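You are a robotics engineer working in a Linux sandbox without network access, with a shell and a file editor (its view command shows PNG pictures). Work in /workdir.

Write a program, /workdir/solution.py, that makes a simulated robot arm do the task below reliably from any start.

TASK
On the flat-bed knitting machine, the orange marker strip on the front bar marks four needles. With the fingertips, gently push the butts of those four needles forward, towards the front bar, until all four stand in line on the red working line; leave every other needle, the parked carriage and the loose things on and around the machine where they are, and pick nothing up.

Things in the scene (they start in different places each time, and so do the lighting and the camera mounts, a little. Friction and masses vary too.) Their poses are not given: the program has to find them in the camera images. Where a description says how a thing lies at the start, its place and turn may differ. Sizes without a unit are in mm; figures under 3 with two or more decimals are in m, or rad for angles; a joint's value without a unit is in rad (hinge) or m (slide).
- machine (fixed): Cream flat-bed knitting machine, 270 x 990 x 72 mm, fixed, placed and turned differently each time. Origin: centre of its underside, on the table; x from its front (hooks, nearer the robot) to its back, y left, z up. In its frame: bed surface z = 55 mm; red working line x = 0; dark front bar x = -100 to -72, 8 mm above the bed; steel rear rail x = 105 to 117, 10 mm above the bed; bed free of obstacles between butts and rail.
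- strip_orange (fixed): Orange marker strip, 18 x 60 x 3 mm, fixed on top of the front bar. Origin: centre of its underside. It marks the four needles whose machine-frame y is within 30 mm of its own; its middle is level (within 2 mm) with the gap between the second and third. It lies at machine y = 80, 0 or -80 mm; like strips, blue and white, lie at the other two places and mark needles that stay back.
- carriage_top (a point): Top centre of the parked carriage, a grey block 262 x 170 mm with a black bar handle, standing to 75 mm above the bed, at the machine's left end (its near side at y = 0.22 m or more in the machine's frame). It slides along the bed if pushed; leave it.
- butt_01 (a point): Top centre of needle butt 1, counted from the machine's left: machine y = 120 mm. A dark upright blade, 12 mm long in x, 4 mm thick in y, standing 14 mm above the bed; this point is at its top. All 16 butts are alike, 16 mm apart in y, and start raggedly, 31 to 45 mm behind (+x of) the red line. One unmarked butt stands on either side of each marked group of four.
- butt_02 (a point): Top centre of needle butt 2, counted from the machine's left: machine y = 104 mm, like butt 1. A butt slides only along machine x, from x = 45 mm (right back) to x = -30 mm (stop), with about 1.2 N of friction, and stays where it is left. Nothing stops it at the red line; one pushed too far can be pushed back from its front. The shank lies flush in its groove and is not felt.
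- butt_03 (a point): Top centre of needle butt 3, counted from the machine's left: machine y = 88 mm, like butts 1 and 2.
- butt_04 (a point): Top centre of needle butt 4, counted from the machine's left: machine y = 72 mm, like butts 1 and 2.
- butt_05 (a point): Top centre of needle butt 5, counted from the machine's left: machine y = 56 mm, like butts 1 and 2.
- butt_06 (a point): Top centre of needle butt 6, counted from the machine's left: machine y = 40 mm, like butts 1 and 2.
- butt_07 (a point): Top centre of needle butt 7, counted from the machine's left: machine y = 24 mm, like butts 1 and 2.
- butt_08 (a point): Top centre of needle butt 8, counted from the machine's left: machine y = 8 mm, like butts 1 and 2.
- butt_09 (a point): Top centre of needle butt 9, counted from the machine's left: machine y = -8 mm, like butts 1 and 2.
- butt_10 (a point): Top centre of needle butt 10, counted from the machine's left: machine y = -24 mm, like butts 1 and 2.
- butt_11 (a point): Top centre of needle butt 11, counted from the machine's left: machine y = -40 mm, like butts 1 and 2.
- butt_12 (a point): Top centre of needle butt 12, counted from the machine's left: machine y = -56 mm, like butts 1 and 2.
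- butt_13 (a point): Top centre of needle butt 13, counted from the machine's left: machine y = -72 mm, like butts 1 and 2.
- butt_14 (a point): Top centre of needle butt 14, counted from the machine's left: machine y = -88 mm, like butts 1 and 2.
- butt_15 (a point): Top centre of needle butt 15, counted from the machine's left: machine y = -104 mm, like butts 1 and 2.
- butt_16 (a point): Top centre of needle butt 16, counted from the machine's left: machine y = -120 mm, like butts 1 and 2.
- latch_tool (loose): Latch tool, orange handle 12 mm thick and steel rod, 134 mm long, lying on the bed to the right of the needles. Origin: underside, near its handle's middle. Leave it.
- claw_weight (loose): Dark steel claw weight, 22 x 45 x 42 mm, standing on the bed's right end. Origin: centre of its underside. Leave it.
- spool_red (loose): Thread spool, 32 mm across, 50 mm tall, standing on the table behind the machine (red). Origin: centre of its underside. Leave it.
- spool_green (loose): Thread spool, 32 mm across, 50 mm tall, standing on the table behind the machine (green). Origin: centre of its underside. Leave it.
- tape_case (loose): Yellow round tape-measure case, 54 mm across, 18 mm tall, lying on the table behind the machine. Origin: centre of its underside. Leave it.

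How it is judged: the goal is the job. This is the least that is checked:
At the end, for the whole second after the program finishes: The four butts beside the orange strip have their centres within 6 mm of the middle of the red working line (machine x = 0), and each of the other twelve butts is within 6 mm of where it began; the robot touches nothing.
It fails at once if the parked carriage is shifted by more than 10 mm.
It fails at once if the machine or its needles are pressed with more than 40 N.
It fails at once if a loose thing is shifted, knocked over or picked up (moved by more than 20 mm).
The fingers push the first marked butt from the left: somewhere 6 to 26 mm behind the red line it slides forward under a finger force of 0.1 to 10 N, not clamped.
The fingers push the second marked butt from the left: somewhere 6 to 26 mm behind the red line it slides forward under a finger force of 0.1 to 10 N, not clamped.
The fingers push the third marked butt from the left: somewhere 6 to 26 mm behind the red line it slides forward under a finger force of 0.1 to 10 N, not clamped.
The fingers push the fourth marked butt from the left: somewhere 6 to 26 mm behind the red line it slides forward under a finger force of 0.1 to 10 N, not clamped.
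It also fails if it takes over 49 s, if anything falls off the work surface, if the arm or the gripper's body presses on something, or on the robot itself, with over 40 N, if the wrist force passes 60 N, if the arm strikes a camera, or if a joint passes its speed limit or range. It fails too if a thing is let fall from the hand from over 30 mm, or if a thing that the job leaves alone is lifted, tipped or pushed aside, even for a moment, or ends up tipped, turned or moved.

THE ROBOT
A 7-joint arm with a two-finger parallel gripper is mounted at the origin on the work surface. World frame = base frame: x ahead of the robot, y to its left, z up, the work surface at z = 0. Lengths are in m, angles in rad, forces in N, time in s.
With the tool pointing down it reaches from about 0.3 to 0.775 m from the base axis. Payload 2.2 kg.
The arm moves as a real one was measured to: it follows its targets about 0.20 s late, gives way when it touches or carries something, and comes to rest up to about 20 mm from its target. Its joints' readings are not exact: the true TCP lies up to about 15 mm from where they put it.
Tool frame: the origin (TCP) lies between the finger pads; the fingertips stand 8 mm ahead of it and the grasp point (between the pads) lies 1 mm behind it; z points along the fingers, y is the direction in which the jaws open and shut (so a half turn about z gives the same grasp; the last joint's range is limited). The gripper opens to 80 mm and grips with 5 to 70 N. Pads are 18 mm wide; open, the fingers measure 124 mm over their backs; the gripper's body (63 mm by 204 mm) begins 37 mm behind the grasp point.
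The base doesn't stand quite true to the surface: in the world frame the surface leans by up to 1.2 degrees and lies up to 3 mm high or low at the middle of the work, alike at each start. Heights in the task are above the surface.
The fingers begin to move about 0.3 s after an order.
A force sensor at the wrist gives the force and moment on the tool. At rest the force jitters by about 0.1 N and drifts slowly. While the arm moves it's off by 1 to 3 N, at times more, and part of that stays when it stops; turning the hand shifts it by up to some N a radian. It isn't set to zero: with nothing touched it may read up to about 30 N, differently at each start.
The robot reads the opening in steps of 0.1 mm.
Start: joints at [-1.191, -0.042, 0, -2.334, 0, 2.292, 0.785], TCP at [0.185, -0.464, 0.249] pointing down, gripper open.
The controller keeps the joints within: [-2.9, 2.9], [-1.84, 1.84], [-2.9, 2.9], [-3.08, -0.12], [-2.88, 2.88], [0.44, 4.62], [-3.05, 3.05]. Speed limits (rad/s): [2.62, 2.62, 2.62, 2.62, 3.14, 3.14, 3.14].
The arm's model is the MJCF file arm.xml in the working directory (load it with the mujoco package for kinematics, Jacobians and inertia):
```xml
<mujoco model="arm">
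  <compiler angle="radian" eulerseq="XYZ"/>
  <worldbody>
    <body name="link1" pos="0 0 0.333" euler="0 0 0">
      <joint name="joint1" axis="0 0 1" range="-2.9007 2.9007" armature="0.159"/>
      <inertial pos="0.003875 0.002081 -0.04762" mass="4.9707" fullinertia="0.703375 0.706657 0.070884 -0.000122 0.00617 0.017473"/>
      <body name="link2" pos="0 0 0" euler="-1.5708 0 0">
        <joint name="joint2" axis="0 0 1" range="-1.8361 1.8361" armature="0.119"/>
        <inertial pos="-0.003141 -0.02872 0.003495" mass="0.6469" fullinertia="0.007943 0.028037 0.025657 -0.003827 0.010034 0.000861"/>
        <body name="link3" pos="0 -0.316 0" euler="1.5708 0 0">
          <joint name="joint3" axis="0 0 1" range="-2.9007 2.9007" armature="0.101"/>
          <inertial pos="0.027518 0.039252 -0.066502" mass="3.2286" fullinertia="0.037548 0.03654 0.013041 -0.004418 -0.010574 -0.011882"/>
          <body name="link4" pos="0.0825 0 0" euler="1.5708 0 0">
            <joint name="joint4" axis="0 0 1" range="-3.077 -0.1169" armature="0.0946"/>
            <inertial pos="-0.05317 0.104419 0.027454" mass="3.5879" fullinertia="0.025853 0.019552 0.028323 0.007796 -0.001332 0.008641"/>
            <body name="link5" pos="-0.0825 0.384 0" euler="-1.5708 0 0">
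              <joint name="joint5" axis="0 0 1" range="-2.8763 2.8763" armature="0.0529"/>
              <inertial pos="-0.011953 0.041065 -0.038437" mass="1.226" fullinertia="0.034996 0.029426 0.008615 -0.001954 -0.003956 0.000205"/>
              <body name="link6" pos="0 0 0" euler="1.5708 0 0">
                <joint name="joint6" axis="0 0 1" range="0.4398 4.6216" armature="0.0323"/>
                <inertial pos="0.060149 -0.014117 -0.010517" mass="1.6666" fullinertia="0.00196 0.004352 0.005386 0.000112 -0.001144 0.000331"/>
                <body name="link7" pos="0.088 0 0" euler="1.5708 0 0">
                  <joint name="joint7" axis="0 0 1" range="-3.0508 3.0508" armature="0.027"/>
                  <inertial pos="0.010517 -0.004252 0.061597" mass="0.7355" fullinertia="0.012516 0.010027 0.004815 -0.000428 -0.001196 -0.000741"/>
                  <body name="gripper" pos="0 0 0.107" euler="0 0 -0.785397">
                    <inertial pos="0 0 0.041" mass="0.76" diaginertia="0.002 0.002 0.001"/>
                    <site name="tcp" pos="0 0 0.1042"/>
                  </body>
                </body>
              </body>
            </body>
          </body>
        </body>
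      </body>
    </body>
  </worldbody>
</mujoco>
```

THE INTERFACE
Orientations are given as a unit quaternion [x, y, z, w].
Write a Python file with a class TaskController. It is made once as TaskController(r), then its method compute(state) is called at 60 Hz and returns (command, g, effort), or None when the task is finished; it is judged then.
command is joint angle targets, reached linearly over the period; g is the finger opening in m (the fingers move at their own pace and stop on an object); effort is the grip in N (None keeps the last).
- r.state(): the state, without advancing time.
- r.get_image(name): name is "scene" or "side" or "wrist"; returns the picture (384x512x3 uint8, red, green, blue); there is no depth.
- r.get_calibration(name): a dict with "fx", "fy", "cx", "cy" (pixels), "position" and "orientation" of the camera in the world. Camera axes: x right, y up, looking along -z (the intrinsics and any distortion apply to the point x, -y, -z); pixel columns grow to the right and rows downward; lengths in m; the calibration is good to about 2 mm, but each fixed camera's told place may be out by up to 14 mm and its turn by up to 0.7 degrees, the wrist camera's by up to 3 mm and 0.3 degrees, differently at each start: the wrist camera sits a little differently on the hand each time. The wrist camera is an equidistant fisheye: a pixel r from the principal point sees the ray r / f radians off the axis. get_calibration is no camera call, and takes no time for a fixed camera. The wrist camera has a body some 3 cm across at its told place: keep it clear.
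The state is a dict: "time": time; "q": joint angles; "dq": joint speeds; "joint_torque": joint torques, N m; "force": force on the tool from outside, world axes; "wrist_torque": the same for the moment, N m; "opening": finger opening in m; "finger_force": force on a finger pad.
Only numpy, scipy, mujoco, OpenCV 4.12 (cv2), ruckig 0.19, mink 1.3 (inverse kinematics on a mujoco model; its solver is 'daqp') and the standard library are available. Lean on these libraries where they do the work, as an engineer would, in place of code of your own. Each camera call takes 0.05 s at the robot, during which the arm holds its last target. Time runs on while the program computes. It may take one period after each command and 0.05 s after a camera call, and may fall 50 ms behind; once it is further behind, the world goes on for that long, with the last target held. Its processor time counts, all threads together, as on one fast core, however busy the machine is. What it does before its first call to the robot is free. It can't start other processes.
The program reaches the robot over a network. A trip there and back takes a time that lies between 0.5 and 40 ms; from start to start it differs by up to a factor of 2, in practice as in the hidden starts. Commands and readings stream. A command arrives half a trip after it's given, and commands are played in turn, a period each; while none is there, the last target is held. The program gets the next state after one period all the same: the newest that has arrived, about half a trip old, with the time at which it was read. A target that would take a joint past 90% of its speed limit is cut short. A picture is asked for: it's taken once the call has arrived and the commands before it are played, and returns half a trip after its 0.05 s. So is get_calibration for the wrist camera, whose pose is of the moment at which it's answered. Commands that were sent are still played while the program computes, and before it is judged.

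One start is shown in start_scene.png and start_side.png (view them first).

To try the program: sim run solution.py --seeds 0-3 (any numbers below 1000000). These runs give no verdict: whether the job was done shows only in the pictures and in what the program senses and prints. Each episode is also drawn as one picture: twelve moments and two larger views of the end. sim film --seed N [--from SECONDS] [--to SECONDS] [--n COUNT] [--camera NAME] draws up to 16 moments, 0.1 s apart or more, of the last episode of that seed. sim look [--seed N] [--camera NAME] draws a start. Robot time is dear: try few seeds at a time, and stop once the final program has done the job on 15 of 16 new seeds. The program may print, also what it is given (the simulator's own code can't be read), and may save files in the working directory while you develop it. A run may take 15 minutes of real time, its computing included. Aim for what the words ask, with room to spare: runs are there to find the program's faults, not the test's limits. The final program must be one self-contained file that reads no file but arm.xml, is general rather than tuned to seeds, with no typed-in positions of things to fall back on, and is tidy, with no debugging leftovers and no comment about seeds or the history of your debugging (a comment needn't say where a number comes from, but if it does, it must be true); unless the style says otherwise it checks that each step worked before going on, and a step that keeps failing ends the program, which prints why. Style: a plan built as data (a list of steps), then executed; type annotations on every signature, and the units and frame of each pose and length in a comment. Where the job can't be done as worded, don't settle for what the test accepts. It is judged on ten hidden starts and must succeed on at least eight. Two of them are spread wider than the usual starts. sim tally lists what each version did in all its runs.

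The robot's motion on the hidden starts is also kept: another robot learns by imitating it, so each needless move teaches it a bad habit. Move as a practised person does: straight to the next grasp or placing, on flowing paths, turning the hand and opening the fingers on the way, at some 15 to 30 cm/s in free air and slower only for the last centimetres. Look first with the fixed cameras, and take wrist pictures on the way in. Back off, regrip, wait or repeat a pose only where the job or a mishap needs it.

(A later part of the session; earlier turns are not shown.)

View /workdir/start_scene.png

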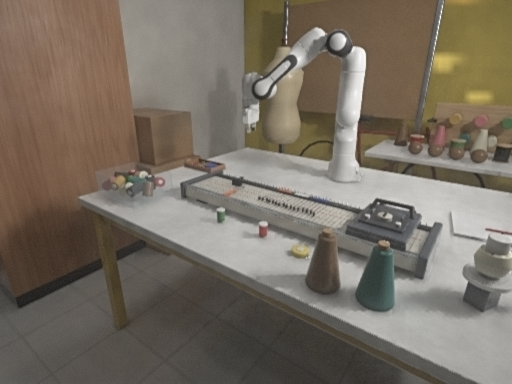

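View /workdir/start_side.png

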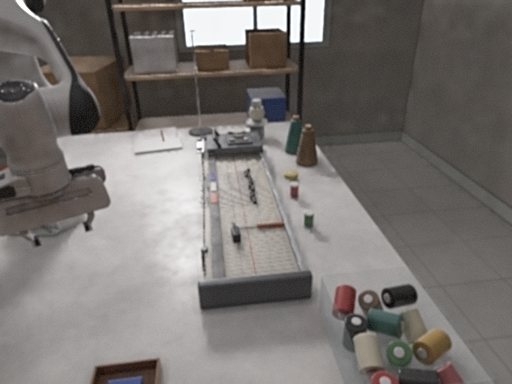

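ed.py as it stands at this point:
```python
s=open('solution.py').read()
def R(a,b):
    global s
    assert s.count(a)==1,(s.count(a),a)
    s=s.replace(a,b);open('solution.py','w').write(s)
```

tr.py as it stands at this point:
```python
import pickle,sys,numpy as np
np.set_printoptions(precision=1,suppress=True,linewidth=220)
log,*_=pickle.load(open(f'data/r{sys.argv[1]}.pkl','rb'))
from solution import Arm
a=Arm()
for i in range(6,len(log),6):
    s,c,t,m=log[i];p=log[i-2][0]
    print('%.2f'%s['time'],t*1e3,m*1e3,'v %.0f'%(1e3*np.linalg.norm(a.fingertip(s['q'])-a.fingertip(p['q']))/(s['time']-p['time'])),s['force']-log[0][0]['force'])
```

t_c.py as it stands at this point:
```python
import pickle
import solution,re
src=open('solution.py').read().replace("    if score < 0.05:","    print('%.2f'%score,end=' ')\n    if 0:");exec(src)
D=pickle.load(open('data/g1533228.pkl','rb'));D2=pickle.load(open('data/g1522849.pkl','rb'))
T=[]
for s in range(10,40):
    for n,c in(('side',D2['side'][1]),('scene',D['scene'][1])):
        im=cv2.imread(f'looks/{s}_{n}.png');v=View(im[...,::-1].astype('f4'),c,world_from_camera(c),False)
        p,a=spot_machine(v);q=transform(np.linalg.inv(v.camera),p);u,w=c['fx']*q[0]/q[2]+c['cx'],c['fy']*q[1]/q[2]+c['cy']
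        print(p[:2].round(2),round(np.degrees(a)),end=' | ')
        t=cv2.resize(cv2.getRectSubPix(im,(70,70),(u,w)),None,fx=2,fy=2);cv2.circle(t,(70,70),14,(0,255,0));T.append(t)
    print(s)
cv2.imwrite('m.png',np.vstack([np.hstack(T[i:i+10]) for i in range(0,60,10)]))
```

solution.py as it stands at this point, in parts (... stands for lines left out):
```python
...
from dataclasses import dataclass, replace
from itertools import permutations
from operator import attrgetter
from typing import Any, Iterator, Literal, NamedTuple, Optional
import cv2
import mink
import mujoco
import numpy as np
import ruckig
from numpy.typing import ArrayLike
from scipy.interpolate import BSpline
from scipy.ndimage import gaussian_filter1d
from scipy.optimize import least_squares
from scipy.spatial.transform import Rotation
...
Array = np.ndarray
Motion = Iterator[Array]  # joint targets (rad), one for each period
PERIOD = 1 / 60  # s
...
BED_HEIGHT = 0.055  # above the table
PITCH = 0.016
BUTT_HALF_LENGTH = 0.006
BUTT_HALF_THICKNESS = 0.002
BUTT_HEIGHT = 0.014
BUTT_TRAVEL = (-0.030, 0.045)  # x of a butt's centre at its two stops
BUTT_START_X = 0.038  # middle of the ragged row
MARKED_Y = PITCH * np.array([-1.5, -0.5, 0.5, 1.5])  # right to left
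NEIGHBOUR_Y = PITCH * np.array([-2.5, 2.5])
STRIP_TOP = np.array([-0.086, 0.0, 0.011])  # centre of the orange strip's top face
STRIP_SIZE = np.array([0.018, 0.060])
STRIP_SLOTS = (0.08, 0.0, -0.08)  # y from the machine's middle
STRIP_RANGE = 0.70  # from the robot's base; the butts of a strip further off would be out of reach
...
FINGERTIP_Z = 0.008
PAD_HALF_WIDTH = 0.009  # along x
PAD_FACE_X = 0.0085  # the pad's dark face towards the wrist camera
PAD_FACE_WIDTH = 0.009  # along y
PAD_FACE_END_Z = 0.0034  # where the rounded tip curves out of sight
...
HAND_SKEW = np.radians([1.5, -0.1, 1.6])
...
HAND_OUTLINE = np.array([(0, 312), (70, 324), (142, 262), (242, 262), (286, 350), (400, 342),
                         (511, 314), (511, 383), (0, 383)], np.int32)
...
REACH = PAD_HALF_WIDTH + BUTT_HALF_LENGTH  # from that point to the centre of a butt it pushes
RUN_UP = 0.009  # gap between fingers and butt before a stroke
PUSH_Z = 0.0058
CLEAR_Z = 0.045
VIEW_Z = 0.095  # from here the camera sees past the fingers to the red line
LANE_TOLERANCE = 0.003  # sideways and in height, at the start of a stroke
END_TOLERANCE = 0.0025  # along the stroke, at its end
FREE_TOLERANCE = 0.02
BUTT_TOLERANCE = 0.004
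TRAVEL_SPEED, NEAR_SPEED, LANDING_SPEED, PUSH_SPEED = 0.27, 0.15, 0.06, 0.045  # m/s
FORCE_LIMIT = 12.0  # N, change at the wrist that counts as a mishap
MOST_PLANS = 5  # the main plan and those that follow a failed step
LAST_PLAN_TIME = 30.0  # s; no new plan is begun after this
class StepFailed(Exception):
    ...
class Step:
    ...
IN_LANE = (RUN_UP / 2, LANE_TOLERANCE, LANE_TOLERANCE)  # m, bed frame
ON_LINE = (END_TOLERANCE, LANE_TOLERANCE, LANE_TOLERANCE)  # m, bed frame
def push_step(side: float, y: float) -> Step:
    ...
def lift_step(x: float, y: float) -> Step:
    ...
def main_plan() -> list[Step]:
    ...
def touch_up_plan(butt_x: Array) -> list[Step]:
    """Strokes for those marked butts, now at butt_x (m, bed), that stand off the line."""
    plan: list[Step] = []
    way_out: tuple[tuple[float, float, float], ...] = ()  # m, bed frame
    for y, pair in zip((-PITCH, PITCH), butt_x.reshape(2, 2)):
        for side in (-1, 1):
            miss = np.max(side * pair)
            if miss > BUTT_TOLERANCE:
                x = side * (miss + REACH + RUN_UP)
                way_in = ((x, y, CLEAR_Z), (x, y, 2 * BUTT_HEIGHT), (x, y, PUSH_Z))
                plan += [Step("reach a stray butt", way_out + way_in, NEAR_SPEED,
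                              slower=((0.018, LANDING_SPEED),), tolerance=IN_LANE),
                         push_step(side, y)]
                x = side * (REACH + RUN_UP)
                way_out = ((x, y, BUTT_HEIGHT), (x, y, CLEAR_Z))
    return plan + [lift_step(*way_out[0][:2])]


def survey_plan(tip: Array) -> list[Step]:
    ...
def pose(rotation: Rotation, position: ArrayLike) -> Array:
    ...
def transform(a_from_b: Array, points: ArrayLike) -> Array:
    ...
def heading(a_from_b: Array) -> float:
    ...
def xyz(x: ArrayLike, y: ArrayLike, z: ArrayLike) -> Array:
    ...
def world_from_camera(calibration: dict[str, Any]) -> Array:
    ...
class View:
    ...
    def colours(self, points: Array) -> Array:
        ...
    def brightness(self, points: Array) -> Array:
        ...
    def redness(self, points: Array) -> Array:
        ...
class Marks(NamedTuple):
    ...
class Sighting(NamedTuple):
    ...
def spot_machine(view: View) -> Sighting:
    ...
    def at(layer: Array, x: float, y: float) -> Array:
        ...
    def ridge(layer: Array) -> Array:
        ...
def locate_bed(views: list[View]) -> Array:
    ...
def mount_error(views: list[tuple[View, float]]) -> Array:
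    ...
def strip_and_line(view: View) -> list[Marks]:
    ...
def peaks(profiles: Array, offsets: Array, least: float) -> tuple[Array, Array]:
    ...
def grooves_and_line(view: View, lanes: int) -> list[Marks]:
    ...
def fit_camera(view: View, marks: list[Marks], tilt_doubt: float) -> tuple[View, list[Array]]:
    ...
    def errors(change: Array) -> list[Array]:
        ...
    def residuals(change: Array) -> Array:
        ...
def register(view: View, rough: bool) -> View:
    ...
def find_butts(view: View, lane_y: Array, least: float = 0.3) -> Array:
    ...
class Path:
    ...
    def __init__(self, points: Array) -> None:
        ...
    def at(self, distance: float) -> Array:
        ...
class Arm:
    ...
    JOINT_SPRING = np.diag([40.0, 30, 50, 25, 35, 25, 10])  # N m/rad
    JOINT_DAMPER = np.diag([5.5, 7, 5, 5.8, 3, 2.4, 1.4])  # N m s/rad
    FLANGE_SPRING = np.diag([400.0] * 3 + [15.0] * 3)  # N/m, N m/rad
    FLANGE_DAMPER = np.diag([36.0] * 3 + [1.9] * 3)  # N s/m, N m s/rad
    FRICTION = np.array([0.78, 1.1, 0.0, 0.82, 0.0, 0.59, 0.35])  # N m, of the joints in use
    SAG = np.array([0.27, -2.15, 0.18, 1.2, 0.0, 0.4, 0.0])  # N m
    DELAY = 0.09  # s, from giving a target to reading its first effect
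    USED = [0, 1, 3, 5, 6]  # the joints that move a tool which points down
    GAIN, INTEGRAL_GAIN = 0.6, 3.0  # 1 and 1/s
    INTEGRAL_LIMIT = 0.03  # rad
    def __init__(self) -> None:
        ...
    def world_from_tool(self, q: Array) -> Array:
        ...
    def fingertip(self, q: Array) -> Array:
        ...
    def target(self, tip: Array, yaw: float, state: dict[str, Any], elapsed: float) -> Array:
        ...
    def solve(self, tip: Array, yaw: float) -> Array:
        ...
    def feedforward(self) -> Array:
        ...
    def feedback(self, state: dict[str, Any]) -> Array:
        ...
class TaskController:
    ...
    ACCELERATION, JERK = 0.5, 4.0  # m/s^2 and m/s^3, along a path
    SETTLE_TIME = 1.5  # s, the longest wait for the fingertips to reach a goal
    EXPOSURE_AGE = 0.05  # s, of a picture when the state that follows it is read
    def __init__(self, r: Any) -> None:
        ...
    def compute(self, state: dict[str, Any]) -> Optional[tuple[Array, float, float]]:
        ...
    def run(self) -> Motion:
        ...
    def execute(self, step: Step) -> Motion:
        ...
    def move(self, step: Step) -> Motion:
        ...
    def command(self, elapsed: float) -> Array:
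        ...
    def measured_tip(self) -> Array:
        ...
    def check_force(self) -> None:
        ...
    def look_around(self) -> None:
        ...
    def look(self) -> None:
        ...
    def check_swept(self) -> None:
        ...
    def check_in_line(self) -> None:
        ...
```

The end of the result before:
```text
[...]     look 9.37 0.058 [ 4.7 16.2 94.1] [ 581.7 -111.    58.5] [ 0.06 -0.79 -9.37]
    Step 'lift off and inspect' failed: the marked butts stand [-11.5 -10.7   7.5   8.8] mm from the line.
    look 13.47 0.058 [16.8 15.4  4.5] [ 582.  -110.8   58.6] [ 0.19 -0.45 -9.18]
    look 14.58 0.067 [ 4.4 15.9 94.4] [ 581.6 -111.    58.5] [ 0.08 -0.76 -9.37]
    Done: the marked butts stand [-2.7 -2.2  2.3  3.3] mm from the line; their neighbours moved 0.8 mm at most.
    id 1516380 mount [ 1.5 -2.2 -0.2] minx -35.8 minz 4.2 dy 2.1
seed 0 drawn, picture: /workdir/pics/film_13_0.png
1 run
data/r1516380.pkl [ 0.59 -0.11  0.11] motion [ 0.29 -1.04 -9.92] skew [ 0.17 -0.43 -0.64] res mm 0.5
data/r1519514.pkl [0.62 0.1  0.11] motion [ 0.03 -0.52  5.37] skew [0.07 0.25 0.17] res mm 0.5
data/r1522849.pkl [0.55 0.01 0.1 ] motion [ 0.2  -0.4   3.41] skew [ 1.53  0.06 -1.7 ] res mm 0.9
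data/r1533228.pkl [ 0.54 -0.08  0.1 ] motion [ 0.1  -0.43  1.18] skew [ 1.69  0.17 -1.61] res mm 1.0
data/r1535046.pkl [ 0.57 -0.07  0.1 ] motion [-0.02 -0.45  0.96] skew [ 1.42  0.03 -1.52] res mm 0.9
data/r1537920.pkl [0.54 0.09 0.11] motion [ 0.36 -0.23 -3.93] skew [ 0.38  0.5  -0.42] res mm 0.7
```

```bash
cd /workdir; python - <<'E'
from ed import R
R("                         push_step(side, y)]","                         replace(push_step(side, y), speed=PUSH_SPEED / 2)]")
E
python tr.py 1537920 | tail -n +20; python t_c.py | awk '{print}' | cut -d'|' -f2,3 | tr '\n' ' '; sed -n '/^class TaskController/,$p' solution.py
```

View /workdir/pics/film_12_27.png

```text
2.19 [-139.1 -160.8  147.2] [-149.1 -183.2  148.9] v 273 [-0.2  1.2  0.4]
2.29 [-126.6 -137.1  144.1] [-136.8 -159.   146.2] v 272 [-0.6  1.2  1.1]
2.39 [-113.2 -113.9  140.6] [-124.4 -135.2  143.2] v 269 [ 1.1  1.  -0.2]
2.49 [-98.6 -91.5 136.8] [-111.4 -112.   139.8] v 267 [ 0.   1.4 -0.4]
2.59 [-82.2 -70.6 132.3] [-97.1 -89.8 136.1] v 267 [0.  1.2 0.2]
2.76 [-49.2 -42.  122.5] [-72.6 -50.1 128.1] v 269 [-0.3  1.6  1. ]
2.86 [-27.6 -32.4 115.6] [-54.6 -35.9 121. ] v 223 [-2.5  3.8  0.2]
2.96 [ -9.5 -26.7 109.3] [-30.8 -28.7 114.5] v 270 [-0.1  1.3  0.5]
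3.06 [  5.  -22.9 103.8] [ -8.  -24.5 108.2] v 218 [ 1.3  0.8 -0.4]
3.22 [ 25.3 -18.6  95.2] [ 16.9 -19.4  98.2] v 151 [-0.1  1.2 -0.1]
3.32 [ 38.5 -16.8  88.3] [ 28.6 -17.   91.6] v 127 [-0.6  1.7 -0.3]
3.42 [ 50.8 -16.1  79.8] [ 40.6 -15.3  85.5] v 139 [-0.3  2.  -0.2]
3.52 [ 60.9 -16.   68.8] [ 52.7 -15.3  78.3] v 141 [-0.2  1.2  0.6]
3.62 [ 66.5 -16.   55. ] [ 62.9 -16.3  68. ] v 148 [-0.1  0.9 -0. ]
3.72 [ 68.4 -16.   40.9] [ 68.5 -17.1  53.6] v 160 [0.1 1.1 0.7]
3.82 [ 68.8 -16.   30.5] [ 69.2 -17.   37.7] v 154 [ 0.5  1.3 -0.4]
3.92 [ 68.9 -16.   23.8] [ 68.6 -17.   26. ] v 93 [-0.8  1.6 -0.8]
4.02 [ 69.  -16.   17.8] [ 68.9 -17.   20.8] v 37 [-0.3  1.5 -0.2]
4.12 [ 69.  -16.   11.8] [ 69.7 -16.8  17.8] v 33 [-0.5  1.4  0.4]
4.22 [ 69. -16.   7.] [ 69.9 -16.7  13.3] v 52 [-0.6  1.7  0.6]
4.32 [ 69.  -16.    5.8] [ 69.4 -16.8   7.5] v 55 [-0.7  1.7 -0. ]
4.42 [ 68.8 -16.    5.8] [ 68.8 -16.9   4.6] v 16 [-0.5  1.7 -0.6]
4.52 [ 66.2 -16.    5.8] [ 68.7 -16.7   4.5] v 3 [-0.1  1.7  0.1]
4.62 [ 61.8 -16.    5.8] [ 66.8 -16.1   4.6] v 33 [0.3 1.7 0. ]
4.72 [ 57.3 -16.    5.8] [ 61.9 -15.1   4.9] v 54 [-0.1  1.3 -0.5]
4.82 [ 52.8 -16.    5.8] [ 56.6 -14.3   5.4] v 52 [-0.4  1.8  0.3]
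4.92 [ 48.3 -16.    5.8] [ 52.2 -14.4   5.9] v 37 [ 1.   2.1 -0.3]
5.02 [ 43.8 -16.    5.8] [ 48.9 -14.7   6.2] v 34 [1.3 2.5 0. ]
5.12 [ 39.3 -16.    5.8] [ 45.  -14.9   6.2] v 41 [ 1.6  2.4 -0.1]
5.22 [ 34.8 -16.    5.8] [ 41.4 -14.8   6.2] v 36 [ 2.6  2.5 -0.6]
5.32 [ 30.3 -16.    5.8] [ 37.2 -14.8   6.2] v 45 [ 2.7  2.9 -0.7]
5.42 [ 25.8 -16.    5.8] [ 32.2 -14.8   6.2] v 51 [ 2.6  2.7 -0.5]
5.52 [ 21.3 -16.    5.8] [ 27.  -14.8   6.2] v 52 [ 2.5  2.8 -0.8]
5.62 [ 17.  -16.    5.8] [ 21.9 -14.7   6.2] v 50 [ 2.7  3.3 -0.7]
5.72 [ 15.1 -16.    5.8] [ 17.1 -14.7   6.2] v 45 [ 2.   3.7 -0.5]
5.88 [ 15.1 -16.    5.8] [ 15.4 -15.7   6.8] v 0 [ 1.8  3.  -0.2]
5.97 [ 17.2 -16.    5.9] [ 15.4 -15.7   6.8] v 0 [ 1.9  2.8 -0. ]
6.08 [ 24.1 -16.    6.2] [ 15.8 -15.9   6.6] v 9 [-1.4  1.9  0.3]
6.17 [ 35.4 -16.    6.7] [ 20.8 -16.9   6.3] v 78 [-1.7  1.3 -0.3]
6.28 [ 48.  -15.7   7.2] [ 33.3 -18.2   6.8] v 145 [-0.8  0.9  0.4]
6.38 [ 57.8 -15.    7.5] [ 48.2 -18.7   7.4] v 145 [0.2 1.  0.4]
6.47 [ 64.2 -13.6   7.6] [ 59.3 -17.5   7.3] v 91 [0.5 1.4 0.1]
6.58 [ 69.  -10.2   7.4] [ 64.8 -15.6   6.6] v 49 [-0.5  1.5  0.1]
6.67 [71.5 -4.7  7.1] [ 68.6 -11.4   6.3] v 65 [-0.4  0.7 -0. ]
6.78 [72.6  1.1  6.7] [70.7 -4.1  6.3] v 80 [-0.5  1.2  0. ]
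6.88 [72.9  7.1  6.4] [71.7  3.4  6.6] v 71 [-0.   1.3 -0.1]
6.97 [72.  12.9  6. ] [72.2  9.3  6.6] v 53 [-0.5  1.6  0.2]
7.08 [69.6 15.9  5.8] [71.7 13.7  6.3] v 42 [-0.7  1.6 -0.3]
7.17 [69.  16.   5.8] [69.7 15.9  5.6] v 27 [-0.7  2.2  0.4]
7.28 [68.3 16.   5.8] [68.5 15.5  5. ] v 5 [-0.9  1.4 -0.2]
7.38 [64.8 16.   5.8] [68.3 15.4  5. ] v 6 [0.2 1.9 0. ]
7.47 [60.3 16.   5.8] [65.3 15.2  5. ] v 43 [-0.3  1.7  0.6]
7.58 [55.8 16.   5.8] [60.1 15.3  5.2] v 53 [ 0.5  1.4 -0.3]
7.67 [51.3 16.   5.8] [55.8 15.5  5.5] v 41 [ 0.8  1.4 -1. ]
7.78 [46.8 16.   5.8] [51.8 15.6  5.5] v 40 [ 1.8  0.6 -1.5]
7.88 [42.3 16.   5.8] [48.5 15.6  5.5] v 34 [ 2.5  1.  -1.1]
7.97 [37.8 16.   5.8] [44.5 15.7  5.5] v 43 [ 2.6  1.3 -1.4]
8.07 [33.3 16.   5.8] [39.6 15.8  5.5] v 51 [ 2.1  1.5 -1.3]
8.18 [28.8 16.   5.8] [34.4 15.9  5.5] v 53 [ 2.7  1.  -1.3]
8.28 [24.3 16.   5.8] [29.2 15.9  5.5] v 51 [ 2.8  1.1 -1.8]
8.38 [19.8 16.   5.8] [24.3 16.   5.5] v 48 [ 2.5  1.2 -1.9]
8.47 [15.9 16.   5.8] [19.6 16.1  5.4] v 47 [ 2.7  1.4 -2.1]
8.57 [15.  16.   5.8] [15.4 16.1  5.5] v 35 [ 1.7  1.3 -2.4]
8.74 [15.3 16.   6.1] [14.1 15.9  5.5] v 0 [ 1.1  1.9 -0.6]
8.84 [17.4 16.   8.9] [14.2 15.9  5.6] v 4 [-0.2  1.5 -0.1]
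8.94 [20.1 16.  17. ] [15.3 16.2  7.8] v 44 [-0.9  1.5 -1.2]
9.04 [20.8 16.  30.1] [18.2 16.9 16.7] v 118 [-0.   1.8 -1.5]
9.14 [19.2 16.  45. ] [19.9 17.3 32.2] v 170 [-0.2  1.9 -0.8]
9.24 [16.2 16.  59.7] [18.7 16.9 49.5] v 169 [0.  1.5 0.2]
9.34 [12.3 16.  74. ] [14.8 15.9 64.3] v 146 [-0.4  1.6  0.1]
9.44 [ 8.4 16.  85.6] [ 9.9 14.9 76.9] v 129 [-0.6  1.2  0.5]
9.54 [ 5.9 16.  92.5] [ 5.9 14.8 87.1] v 96 [-0.8  1.4  0.4]
9.64 [ 5.1 16.  94.9] [ 3.9 15.4 93.1] v 48 [-0.6  1.6  0.4]
class TaskController:
    """Finds the machine, then carries out the plan step by step."""

    ACCELERATION, JERK = 0.5, 4.0  # m/s^2 and m/s^3, along a path
    SETTLE_TIME = 1.5  # s, the longest wait for the fingertips to reach a goal
    EXPOSURE_AGE = 0.05  # s, of a picture when the state that follows it is read

    def __init__(self, r: Any) -> None:
        self.robot = r
        self.arm = Arm()
        self.state: dict[str, Any] = {}
        self.world_from_bed = np.eye(4)  # m, the best estimate
        self.eased_beds = [np.eye(4)] * 3  # the same, smoothed in stages; the last steers the arm
        self.lanes_known = False
        self.open_hand: Optional[tuple[View, float]] = None  # view (tool) and opening (m)
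        self.wrist_calibration: dict[str, Any] = {}
        self.tool_from_camera = np.eye(4)  # m
        self.view: Optional[View] = None  # the latest wrist picture (bed)
        self.tip = np.zeros(3)  # wanted place of the fingertips (m, bed)
        self.yaw = 0.0  # wanted turn of the hand (rad, bed)
        self.command_time = 0.0  # s
        self.free_force = np.zeros(3)  # the wrist's reading with nothing touched (N, world)
        self.stroked = False
        self.neighbour_x = np.full(2, np.nan)  # before the strokes (m, bed)
        self.stray_x: Optional[Array] = None  # the marked butts at a failed inspection (m, bed)
        self.motion = self.run()

    def compute(self, state: dict[str, Any]) -> Optional[tuple[Array, float, float]]:
        """Joint targets (rad), finger opening (m) and grip (N): the fingers shut on the way in."""
        self.state = state
        command = next(self.motion, None)
        return None if command is None else (command, 0.0, 20.0)

    def run(self) -> Motion:
        try:
            self.look_around()
        except StepFailed as failure:
            print(f"Stopped before moving: {failure}.")
            return
        plan = main_plan()
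        for _ in range(MOST_PLANS):
            try:
                for step in plan:
                    yield from self.execute(step)
                return
            except StepFailed as failure:
                print(f"Step '{step.name}' failed: {failure}.")
            if self.state["time"] > LAST_PLAN_TIME:
                break
            if self.stray_x is None:
                plan, self.lanes_known = survey_plan(self.tip), False
            else:
                plan, self.stray_x = touch_up_plan(self.stray_x), None
        if self.tip[2] < CLEAR_Z:
            yield from self.move(Step("get clear", ((*self.tip[:2], VIEW_Z),), NEAR_SPEED))
        print("Giving up: the job is not done.")

    def execute(self, step: Step) -> Motion:
        yield from self.move(step)
        if step.check == "pair swept":
            self.check_swept()
        deadline = self.state["time"] + self.SETTLE_TIME
        while np.any(np.abs(self.measured_tip() - self.tip) > step.tolerance):
            self.check_force()
            if self.state["time"] > deadline:
                raise StepFailed(f"the fingertips stay {np.round(1e3 * (self.measured_tip() - self.tip), 1)} mm off")
            yield self.command(PERIOD)
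        if step.check == "all in line":
            self.check_in_line()

    def move(self, step: Step) -> Motion:
        """Follow the step's path, squaring the hand to the bed on the way; brake at a mishap."""
        path = Path(np.array([self.tip, *step.path]))
        rising = step.path[-1][2] > CLEAR_Z
        first_yaw, looks, mishap = self.yaw, list(step.looks), None
        timer, now, then = ruckig.Ruckig(1, PERIOD), ruckig.InputParameter(1), ruckig.OutputParameter(1)
        now.current_position = [0.0]
        now.max_velocity, now.max_acceleration, now.max_jerk = [step.speed], [self.ACCELERATION], [self.JERK]
        gates = [*step.slower, (0.0, 0.0)]
        result, periods = ruckig.Result.Working, 1
        while result == ruckig.Result.Working:
            to_go = path.length - now.current_position[0]
            try:
                if not rising:
                    self.check_force()
                if looks and to_go <= looks[0]:
                    looks.pop(0)
                    self.look()
                    periods = int(np.clip(round((self.state["time"] - self.command_time) / PERIOD), 1, 6))
            except StepFailed as failure:
                mishap, looks, gates = failure, [], gates[-1:]
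                now.control_interface = ruckig.ControlInterface.Velocity
            for _ in range(periods):
                now.target_position, now.target_velocity = [path.length - gates[0][0]], [gates[0][1]]
                result = timer.update(now, then)
                then.pass_to_input(now)
                if result == ruckig.Result.Finished and len(gates) > 1:
                    now.max_velocity, result = [gates.pop(0)[1]], ruckig.Result.Working
            self.tip = path.at(now.current_position[0])
            turned = min(1.0, now.current_position[0] / (0.65 * path.length + 1e-9))
            self.yaw = first_yaw * (1 + np.cos(np.pi * turned)) / 2
            yield self.command(periods * PERIOD)
            periods = 1
        if mishap:
            raise mishap

    def command(self, elapsed: float) -> Array:
        """Joint targets (rad) for the wanted tip and yaw, elapsed s after the last ones."""
        world_from_bed = self.world_from_bed
        for stage, eased in enumerate(self.eased_beds):
            world_from_bed = self.eased_beds[stage] = eased + 0.2 * (world_from_bed - eased)
        self.command_time = self.state["time"]
        return self.arm.target(transform(world_from_bed, self.tip), heading(world_from_bed) + self.yaw,
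                               self.state, elapsed)

    def measured_tip(self) -> Array:
        """Where the fingertips are (m, bed)."""
        return transform(np.linalg.inv(self.world_from_bed), self.arm.fingertip(self.state["q"]))

    def check_force(self) -> None:
        change = self.state["force"] - self.free_force
        if np.linalg.norm(change) > FORCE_LIMIT:
            raise StepFailed(f"the fingers meet {np.linalg.norm(change):.0f} N")
        if self.tip[2] > 2 * BUTT_HEIGHT:
            self.free_force = self.free_force + 0.1 * change

    def look_around(self) -> None:
        """Before moving: find the machine with the fixed cameras and picture the open fingers."""
        views = []
        for name in ("side", "scene"):
            calibration = self.robot.get_calibration(name)
            views.append(View(self.robot.get_image(name).astype(np.float32), calibration,
                              world_from_camera(calibration), fisheye=False))
        self.world_from_bed = locate_bed(views)
        self.eased_beds = [self.world_from_bed] * 3
        world_from_tool = self.arm.world_from_tool(self.state["q"])
        self.wrist_calibration = self.robot.get_calibration("wrist")
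        self.tool_from_camera = np.linalg.inv(world_from_tool) @ world_from_camera(self.wrist_calibration)
        image = self.robot.get_image("wrist").astype(np.float32)
        self.state = self.robot.state()
        self.open_hand = View(image, self.wrist_calibration, self.tool_from_camera), self.state["opening"]
        self.tip = self.measured_tip()
        self.yaw = heading(world_from_tool) - heading(self.world_from_bed)
        self.free_force = self.state["force"]

    def look(self) -> None:
        """Take a wrist picture and correct the bed's pose by it."""
        before = self.state
        image = self.robot.get_image("wrist").astype(np.float32)
        after = self.state = self.robot.state()
        share = max(0.0, 1 - self.EXPOSURE_AGE / max(after["time"] - before["time"], PERIOD))
        world_from_tool = self.arm.world_from_tool(before["q"] + share * (after["q"] - before["q"]))
        if self.open_hand:
            shut_hand = View(image, self.wrist_calibration, self.tool_from_camera), after["opening"]
            self.tool_from_camera[:3, 3] += mount_error([self.open_hand, shut_hand])
            self.open_hand = None
        cv2.fillPoly(image, [HAND_OUTLINE], (np.nan,) * 3)
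        camera = world_from_tool @ pose(Rotation.from_rotvec(HAND_SKEW), np.zeros(3)) @ self.tool_from_camera
        guess = View(image, self.wrist_calibration, np.linalg.inv(self.world_from_bed) @ camera)
        self.view = register(guess, rough=not self.lanes_known)
        self.world_from_bed = camera @ np.linalg.inv(self.view.camera)
        self.lanes_known = True
        if np.isnan(self.neighbour_x).any() and self.tip[0] > -0.05 and self.tip[2] > CLEAR_Z and not self.stroked:
            self.neighbour_x = find_butts(self.view, NEIGHBOUR_Y)

    def check_swept(self) -> None:
        """Check that the stroke has left neither of its butts behind the fingers."""
        self.stroked = True
        self.look()
        lane_y = self.tip[1] + PITCH * np.array([-0.5, 0.5])  # m, bed
        if np.isfinite(find_butts(self.view, lane_y, least=0.5)).any():
            raise StepFailed("the stroke left a butt behind")

    def check_in_line(self) -> None:
        """Check that the marked butts stand on the line, and report on their neighbours."""
        self.look()
        marked_x = find_butts(self.view, MARKED_Y)
        if np.isnan(marked_x).any():
            raise StepFailed("a marked butt cannot be made out")
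        report = f"the marked butts stand {np.round(1e3 * marked_x, 1)} mm from the line"
        if np.abs(marked_x).max() > BUTT_TOLERANCE:
            self.stray_x = marked_x
            raise StepFailed(report)
        moved = np.abs(find_butts(self.view, NEIGHBOUR_Y) - self.neighbour_x).max()
        neighbours = "could not be checked" if np.isnan(moved) else f"moved {1e3 * moved:.1f} mm at most"
        print(f"{'Not clean' if moved > BUTT_TOLERANCE else 'Done'}: {report}; their neighbours {neighbours}.")
Traceback (most recent call last):
  File "/workdir/t_c.py", line 9, in <module>
    p,a=spot_machine(v);q=transform(np.linalg.inv(v.camera),p);u,w=c['fx']*q[0]/q[2]+c['cx'],c['fy']*q[1]/q[2]+c['cy']
    ^^^
ValueError: too many values to unpack (expected 2)
```

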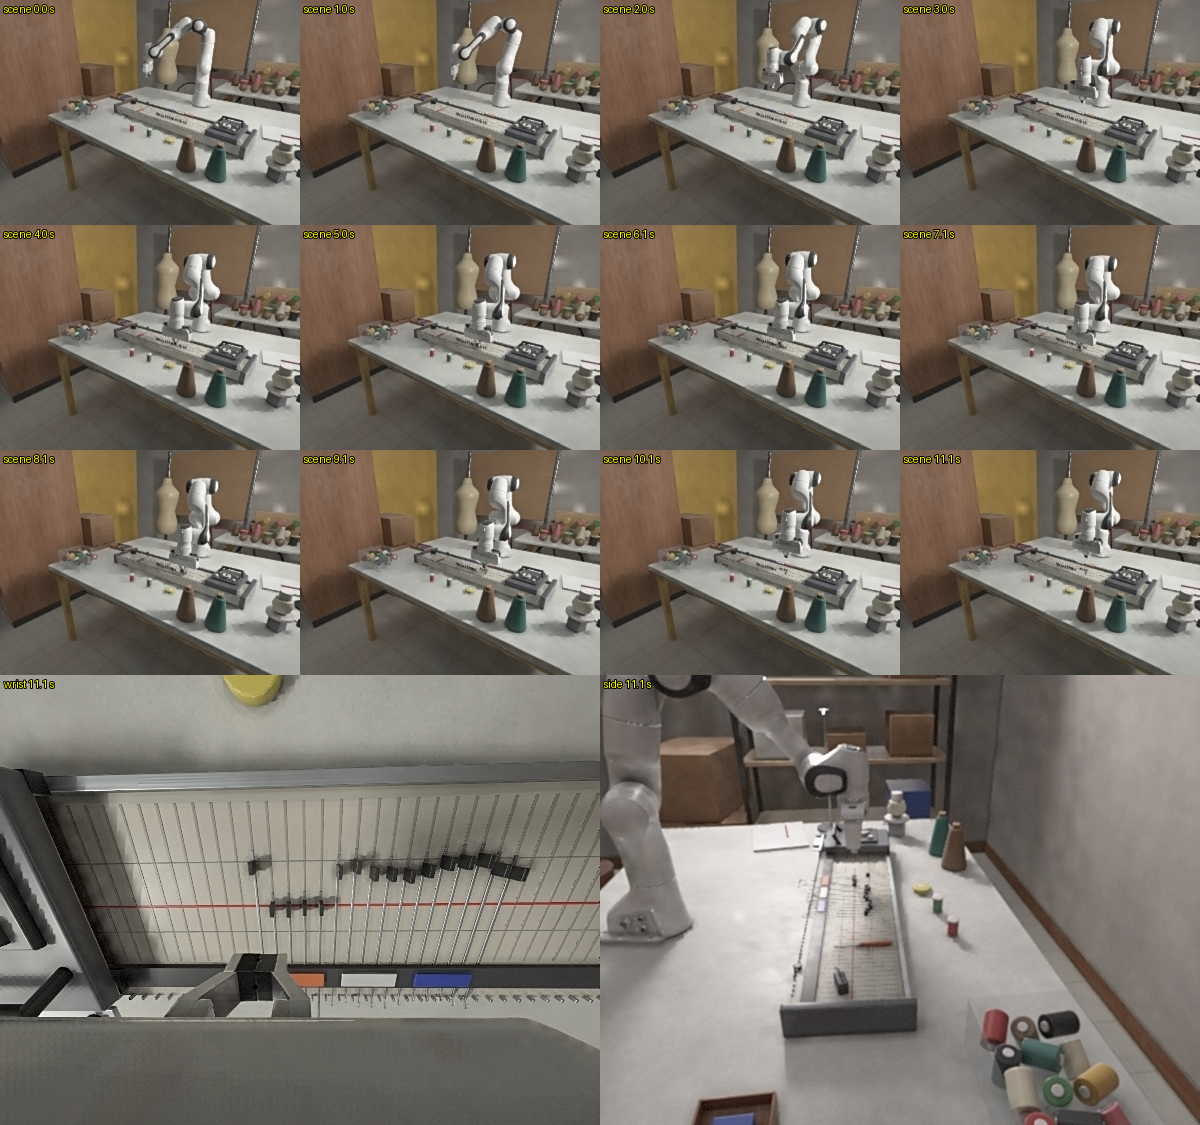

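```bash
cd /workdir; sed -i 's/p,a=spot_machine(v)/sc,p,a,_=spot_machine(v);print("%.2f"%sc,end=" ")/' t_c.py; python t_c.py | grep -E '(24|27|29|36)$'
grep -n "PUSH_SPEED / 2" solution.py
sed -i 's/Giving up: the job is not done\./Giving up: the job could not be finished and confirmed./' solution.py
sim run solution.py --seeds 100-105
```

```text
0.31 [0.44 0.05] -6 | 0.08 [0.52 0.05] -9 | 24
0.21 [0.45 0.08] -3 | 0.08 [0.55 0.13] -9 | 27
0.27 [ 0.4  -0.18] -6 | 0.07 [ 0.52 -0.06] 6 | 29
0.31 [ 0.47 -0.06] -3 | 0.07 [0.57 0.06] 9 | 36
146:                         replace(push_step(side, y), speed=PUSH_SPEED / 2)]
seed 100: ran (10.82 s)
  peaks (forces smoothed over 0.04 s; joint_speed as a share of its limit): {'wrist_N': 3.52, 'joint_speed': 0.4}
  printed:
    Done: the marked butts stand [ 0.5  1.3 -1.   0. ] mm from the line; their neighbours moved 1.3 mm at most.
seed 101: ran (10.8 s)
  peaks (forces smoothed over 0.04 s; joint_speed as a share of its limit): {'wrist_N': 3.34, 'joint_speed': 0.41}
  printed:
    Done: the marked butts stand [-0.5  0.  -1.2 -0.5] mm from the line; their neighbours moved 0.3 mm at most.
seed 102: ran (10.94 s)
  peaks (forces smoothed over 0.04 s; joint_speed as a share of its limit): {'wrist_N': 2.91, 'joint_speed': 0.38}
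  printed:
    Done: the marked butts stand [1.5 1.5 0.  0.5] mm from the line; their neighbours moved 0.3 mm at most.
seed 103: ran (11.1 s)
  peaks (forces smoothed over 0.04 s; joint_speed as a share of its limit): {'wrist_N': 3.34, 'joint_speed': 0.38}
  printed:
    Done: the marked butts stand [ 0.   0.3 -1.  -0.7] mm from the line; their neighbours moved 0.5 mm at most.
seed 104: ran (10.69 s)
  peaks (forces smoothed over 0.04 s; joint_speed as a share of its limit): {'wrist_N': 3.19, 'joint_speed': 0.35}
  printed:
    Done: the marked butts stand [-0.5 -0.5 -0.7 -0.2] mm from the line; their neighbours moved 0.3 mm at most.
seed 105: ran (11.02 s, 0.06 s of it while the program computed)
  peaks (forces smoothed over 0.04 s; joint_speed as a share of its limit): {'wrist_N': 2.91, 'joint_speed': 0.27}
  printed:
    Done: the marked butts stand [ 1.   1.3 -1.5 -0.2] mm from the line; their neighbours moved 0.0 mm at most.
seed 100 drawn, picture: /workdir/pics/film_19_100.png
seed 101 drawn, picture: /workdir/pics/film_19_101.png
seed 102 drawn, picture: /workdir/pics/film_19_102.png
seed 103 drawn, picture: /workdir/pics/film_19_103.png
seed 104 drawn, picture: /workdir/pics/film_19_104.png
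seed 105 drawn, picture: /workdir/pics/film_19_105.png
6 run
```

```bash
cd /workdir; sim run solution.py --seeds 106-110 | grep -v drawn; sim run solution.py --seeds 111-115 | grep -v drawn
python - <<'E'
import cv2,glob,numpy as np
T=[]
for s in range(100,116):
    im=cv2.imread(sorted(glob.glob(f'pics/film_*_{s}.png'))[-1])[770:1030,100:550].copy();cv2.putText(im,str(s),(5,22),0,.7,(0,255,255),2);T.append(im)
cv2.imwrite('m.png',np.vstack([np.hstack(T[i:i+4]) for i in range(0,16,4)]))
E
sim tally
```

View /workdir/m.png

```text
seed 106: ran (10.56 s)
  peaks (forces smoothed over 0.04 s; joint_speed as a share of its limit): {'wrist_N': 3.09, 'joint_speed': 0.29}
  printed:
    Done: the marked butts stand [-1.5 -1.2 -1.  -0.2] mm from the line; their neighbours moved 0.0 mm at most.
seed 107: ran (11.19 s)
  peaks (forces smoothed over 0.04 s; joint_speed as a share of its limit): {'wrist_N': 3.3, 'joint_speed': 0.42}
  printed:
    Done: the marked butts stand [ 0.3  1.  -1.  -0.2] mm from the line; their neighbours moved 0.3 mm at most.
seed 108: ran (10.78 s, 0.1 s of it while the program computed)
  peaks (forces smoothed over 0.04 s; joint_speed as a share of its limit): {'wrist_N': 3.3, 'joint_speed': 0.26}
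  printed:
    Done: the marked butts stand [-0.2  0.3 -1.2 -0.5] mm from the line; their neighbours moved 0.3 mm at most.
seed 109: ran (10.91 s)
  peaks (forces smoothed over 0.04 s; joint_speed as a share of its limit): {'wrist_N': 3.25, 'joint_speed': 0.31}
  printed:
    Done: the marked butts stand [-0.5  0.3 -1.  -0.2] mm from the line; their neighbours moved 0.0 mm at most.
seed 110: ran (10.9 s)
  peaks (forces smoothed over 0.04 s; joint_speed as a share of its limit): {'wrist_N': 3.61, 'joint_speed': 0.3}
  printed:
    Done: the marked butts stand [-1.5 -0.2 -1.2 -0.2] mm from the line; their neighbours moved 0.3 mm at most.
5 run
seed 111: ran (11.09 s)
  peaks (forces smoothed over 0.04 s; joint_speed as a share of its limit): {'wrist_N': 3.07, 'joint_speed': 0.31}
  printed:
    Done: the marked butts stand [-0.2  0.3 -1.2 -0.5] mm from the line; their neighbours moved 0.5 mm at most.
seed 112: ran (10.62 s)
  peaks (forces smoothed over 0.04 s; joint_speed as a share of its limit): {'wrist_N': 3.43, 'joint_speed': 0.3}
  printed:
    Done: the marked butts stand [2.5 2.8 0.  0. ] mm from the line; their neighbours moved 1.5 mm at most.
seed 113: ran (10.52 s)
  peaks (forces smoothed over 0.04 s; joint_speed as a share of its limit): {'wrist_N': 3.74, 'joint_speed': 0.27}
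  printed:
    Done: the marked butts stand [-2.5 -2.  -1.  -0.2] mm from the line; their neighbours moved 0.3 mm at most.
seed 114: ran (10.68 s)
  peaks (forces smoothed over 0.04 s; joint_speed as a share of its limit): {'wrist_N': 2.99, 'joint_speed': 0.27}
  printed:
    Done: the marked butts stand [-0.5  0.  -0.2  0.3] mm from the line; their neighbours moved 0.3 mm at most.
seed 115: ran (10.47 s)
  peaks (forces smoothed over 0.04 s; joint_speed as a share of its limit): {'wrist_N': 2.96, 'joint_speed': 0.24}
  printed:
    Done: the marked butts stand [ 0.5  1.3 -0.2  0. ] mm from the line; their neighbours moved 0.5 mm at most.
5 run
version 1, grab.py: 4 runs, on seeds 0-3; peak wrist force 0 N, highest fall 0 mm, largest shift of a thing to be left alone 0 mm
version 2, explore.py: 2 runs, on seeds 0-1; peak wrist force 1 N, highest fall 0 mm, largest shift of a thing to be left alone 0 mm
version 3, dev.py: 1 runs, on seeds 0; peak wrist force 3 N, highest fall 0 mm, largest shift of a thing to be left alone 0 mm
version 4, dev.py: 3 runs, on seeds 1-3; peak wrist force 4 N, highest fall 0 mm, largest shift of a thing to be left alone 0 mm
version 5, dev.py: 2 runs, on seeds 10,27; peak wrist force 3 N, highest fall 0 mm, largest shift of a thing to be left alone 0 mm
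version 6, fault.py: 1 runs, on seeds 0; peak wrist force 4 N, highest fall 0 mm, largest shift of a thing to be left alone 0 mm
version 7, solution.py as it stands: 16 runs, on seeds 100-115; peak wrist force 4 N, highest fall 0 mm, largest shift of a thing to be left alone 0 mm
```

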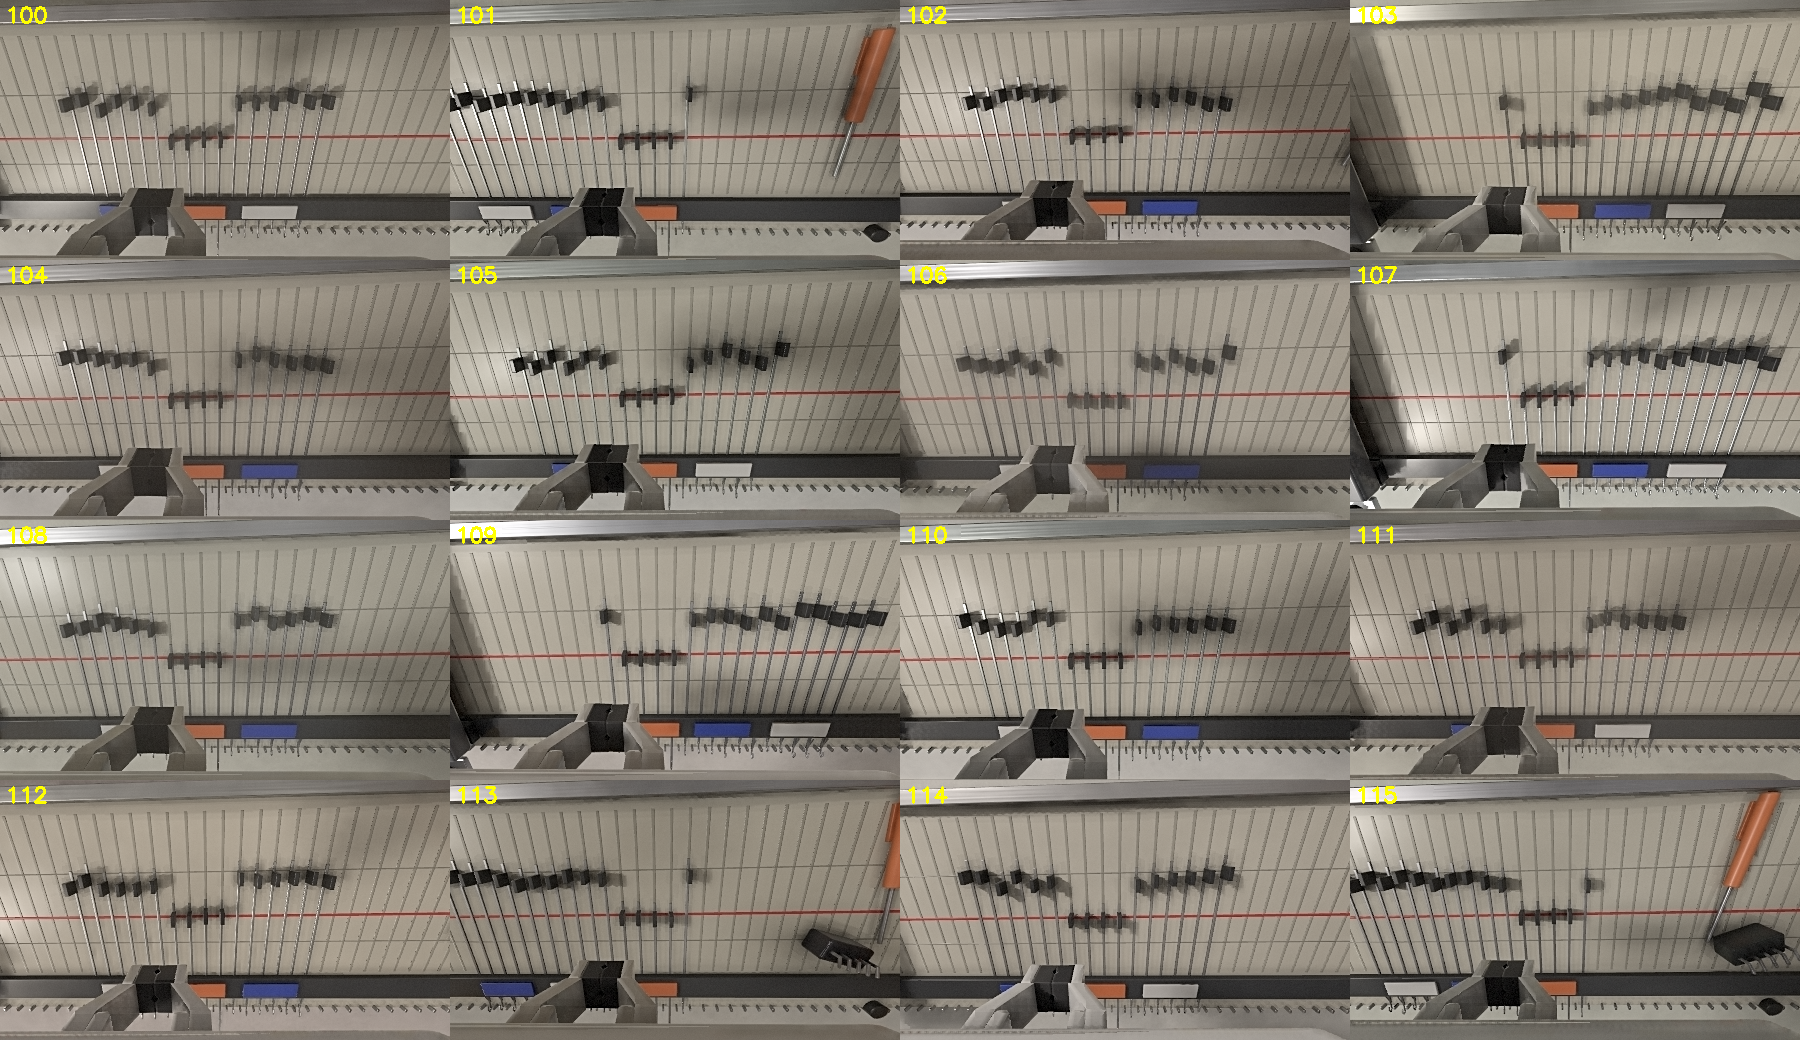

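```bash
cd /workdir; python - <<'E'
import ast,re
s=open('solution.py').read();t=ast.parse(s)
print('unannotated',[f.name for f in ast.walk(t) if isinstance(f,ast.FunctionDef) and (f.returns is None or any(a.annotation is None and a.arg!='self' for a in f.args.args))])
print('unused',[n for n in set(re.findall(r'\b[A-Z][A-Z_]{3,}\b',s)) if len(re.findall(r'\b'+n+r'\b',s))<2])
E
grep -nEi 'seed|pickle|debug|open\(|lambda' solution.py; sim tally | tail -1
```

```text
unannotated []
unused ['CHAIN_APPROX_SIMPLE', 'INTER_LINEAR', 'MORPH_OPEN', 'RETR_EXTERNAL', 'BORDER_REPLICATE']
version 7, solution.py as it stands: 16 runs, on seeds 100-115; peak wrist force 4 N, highest fall 0 mm, largest shift of a thing to be left alone 0 mm
```

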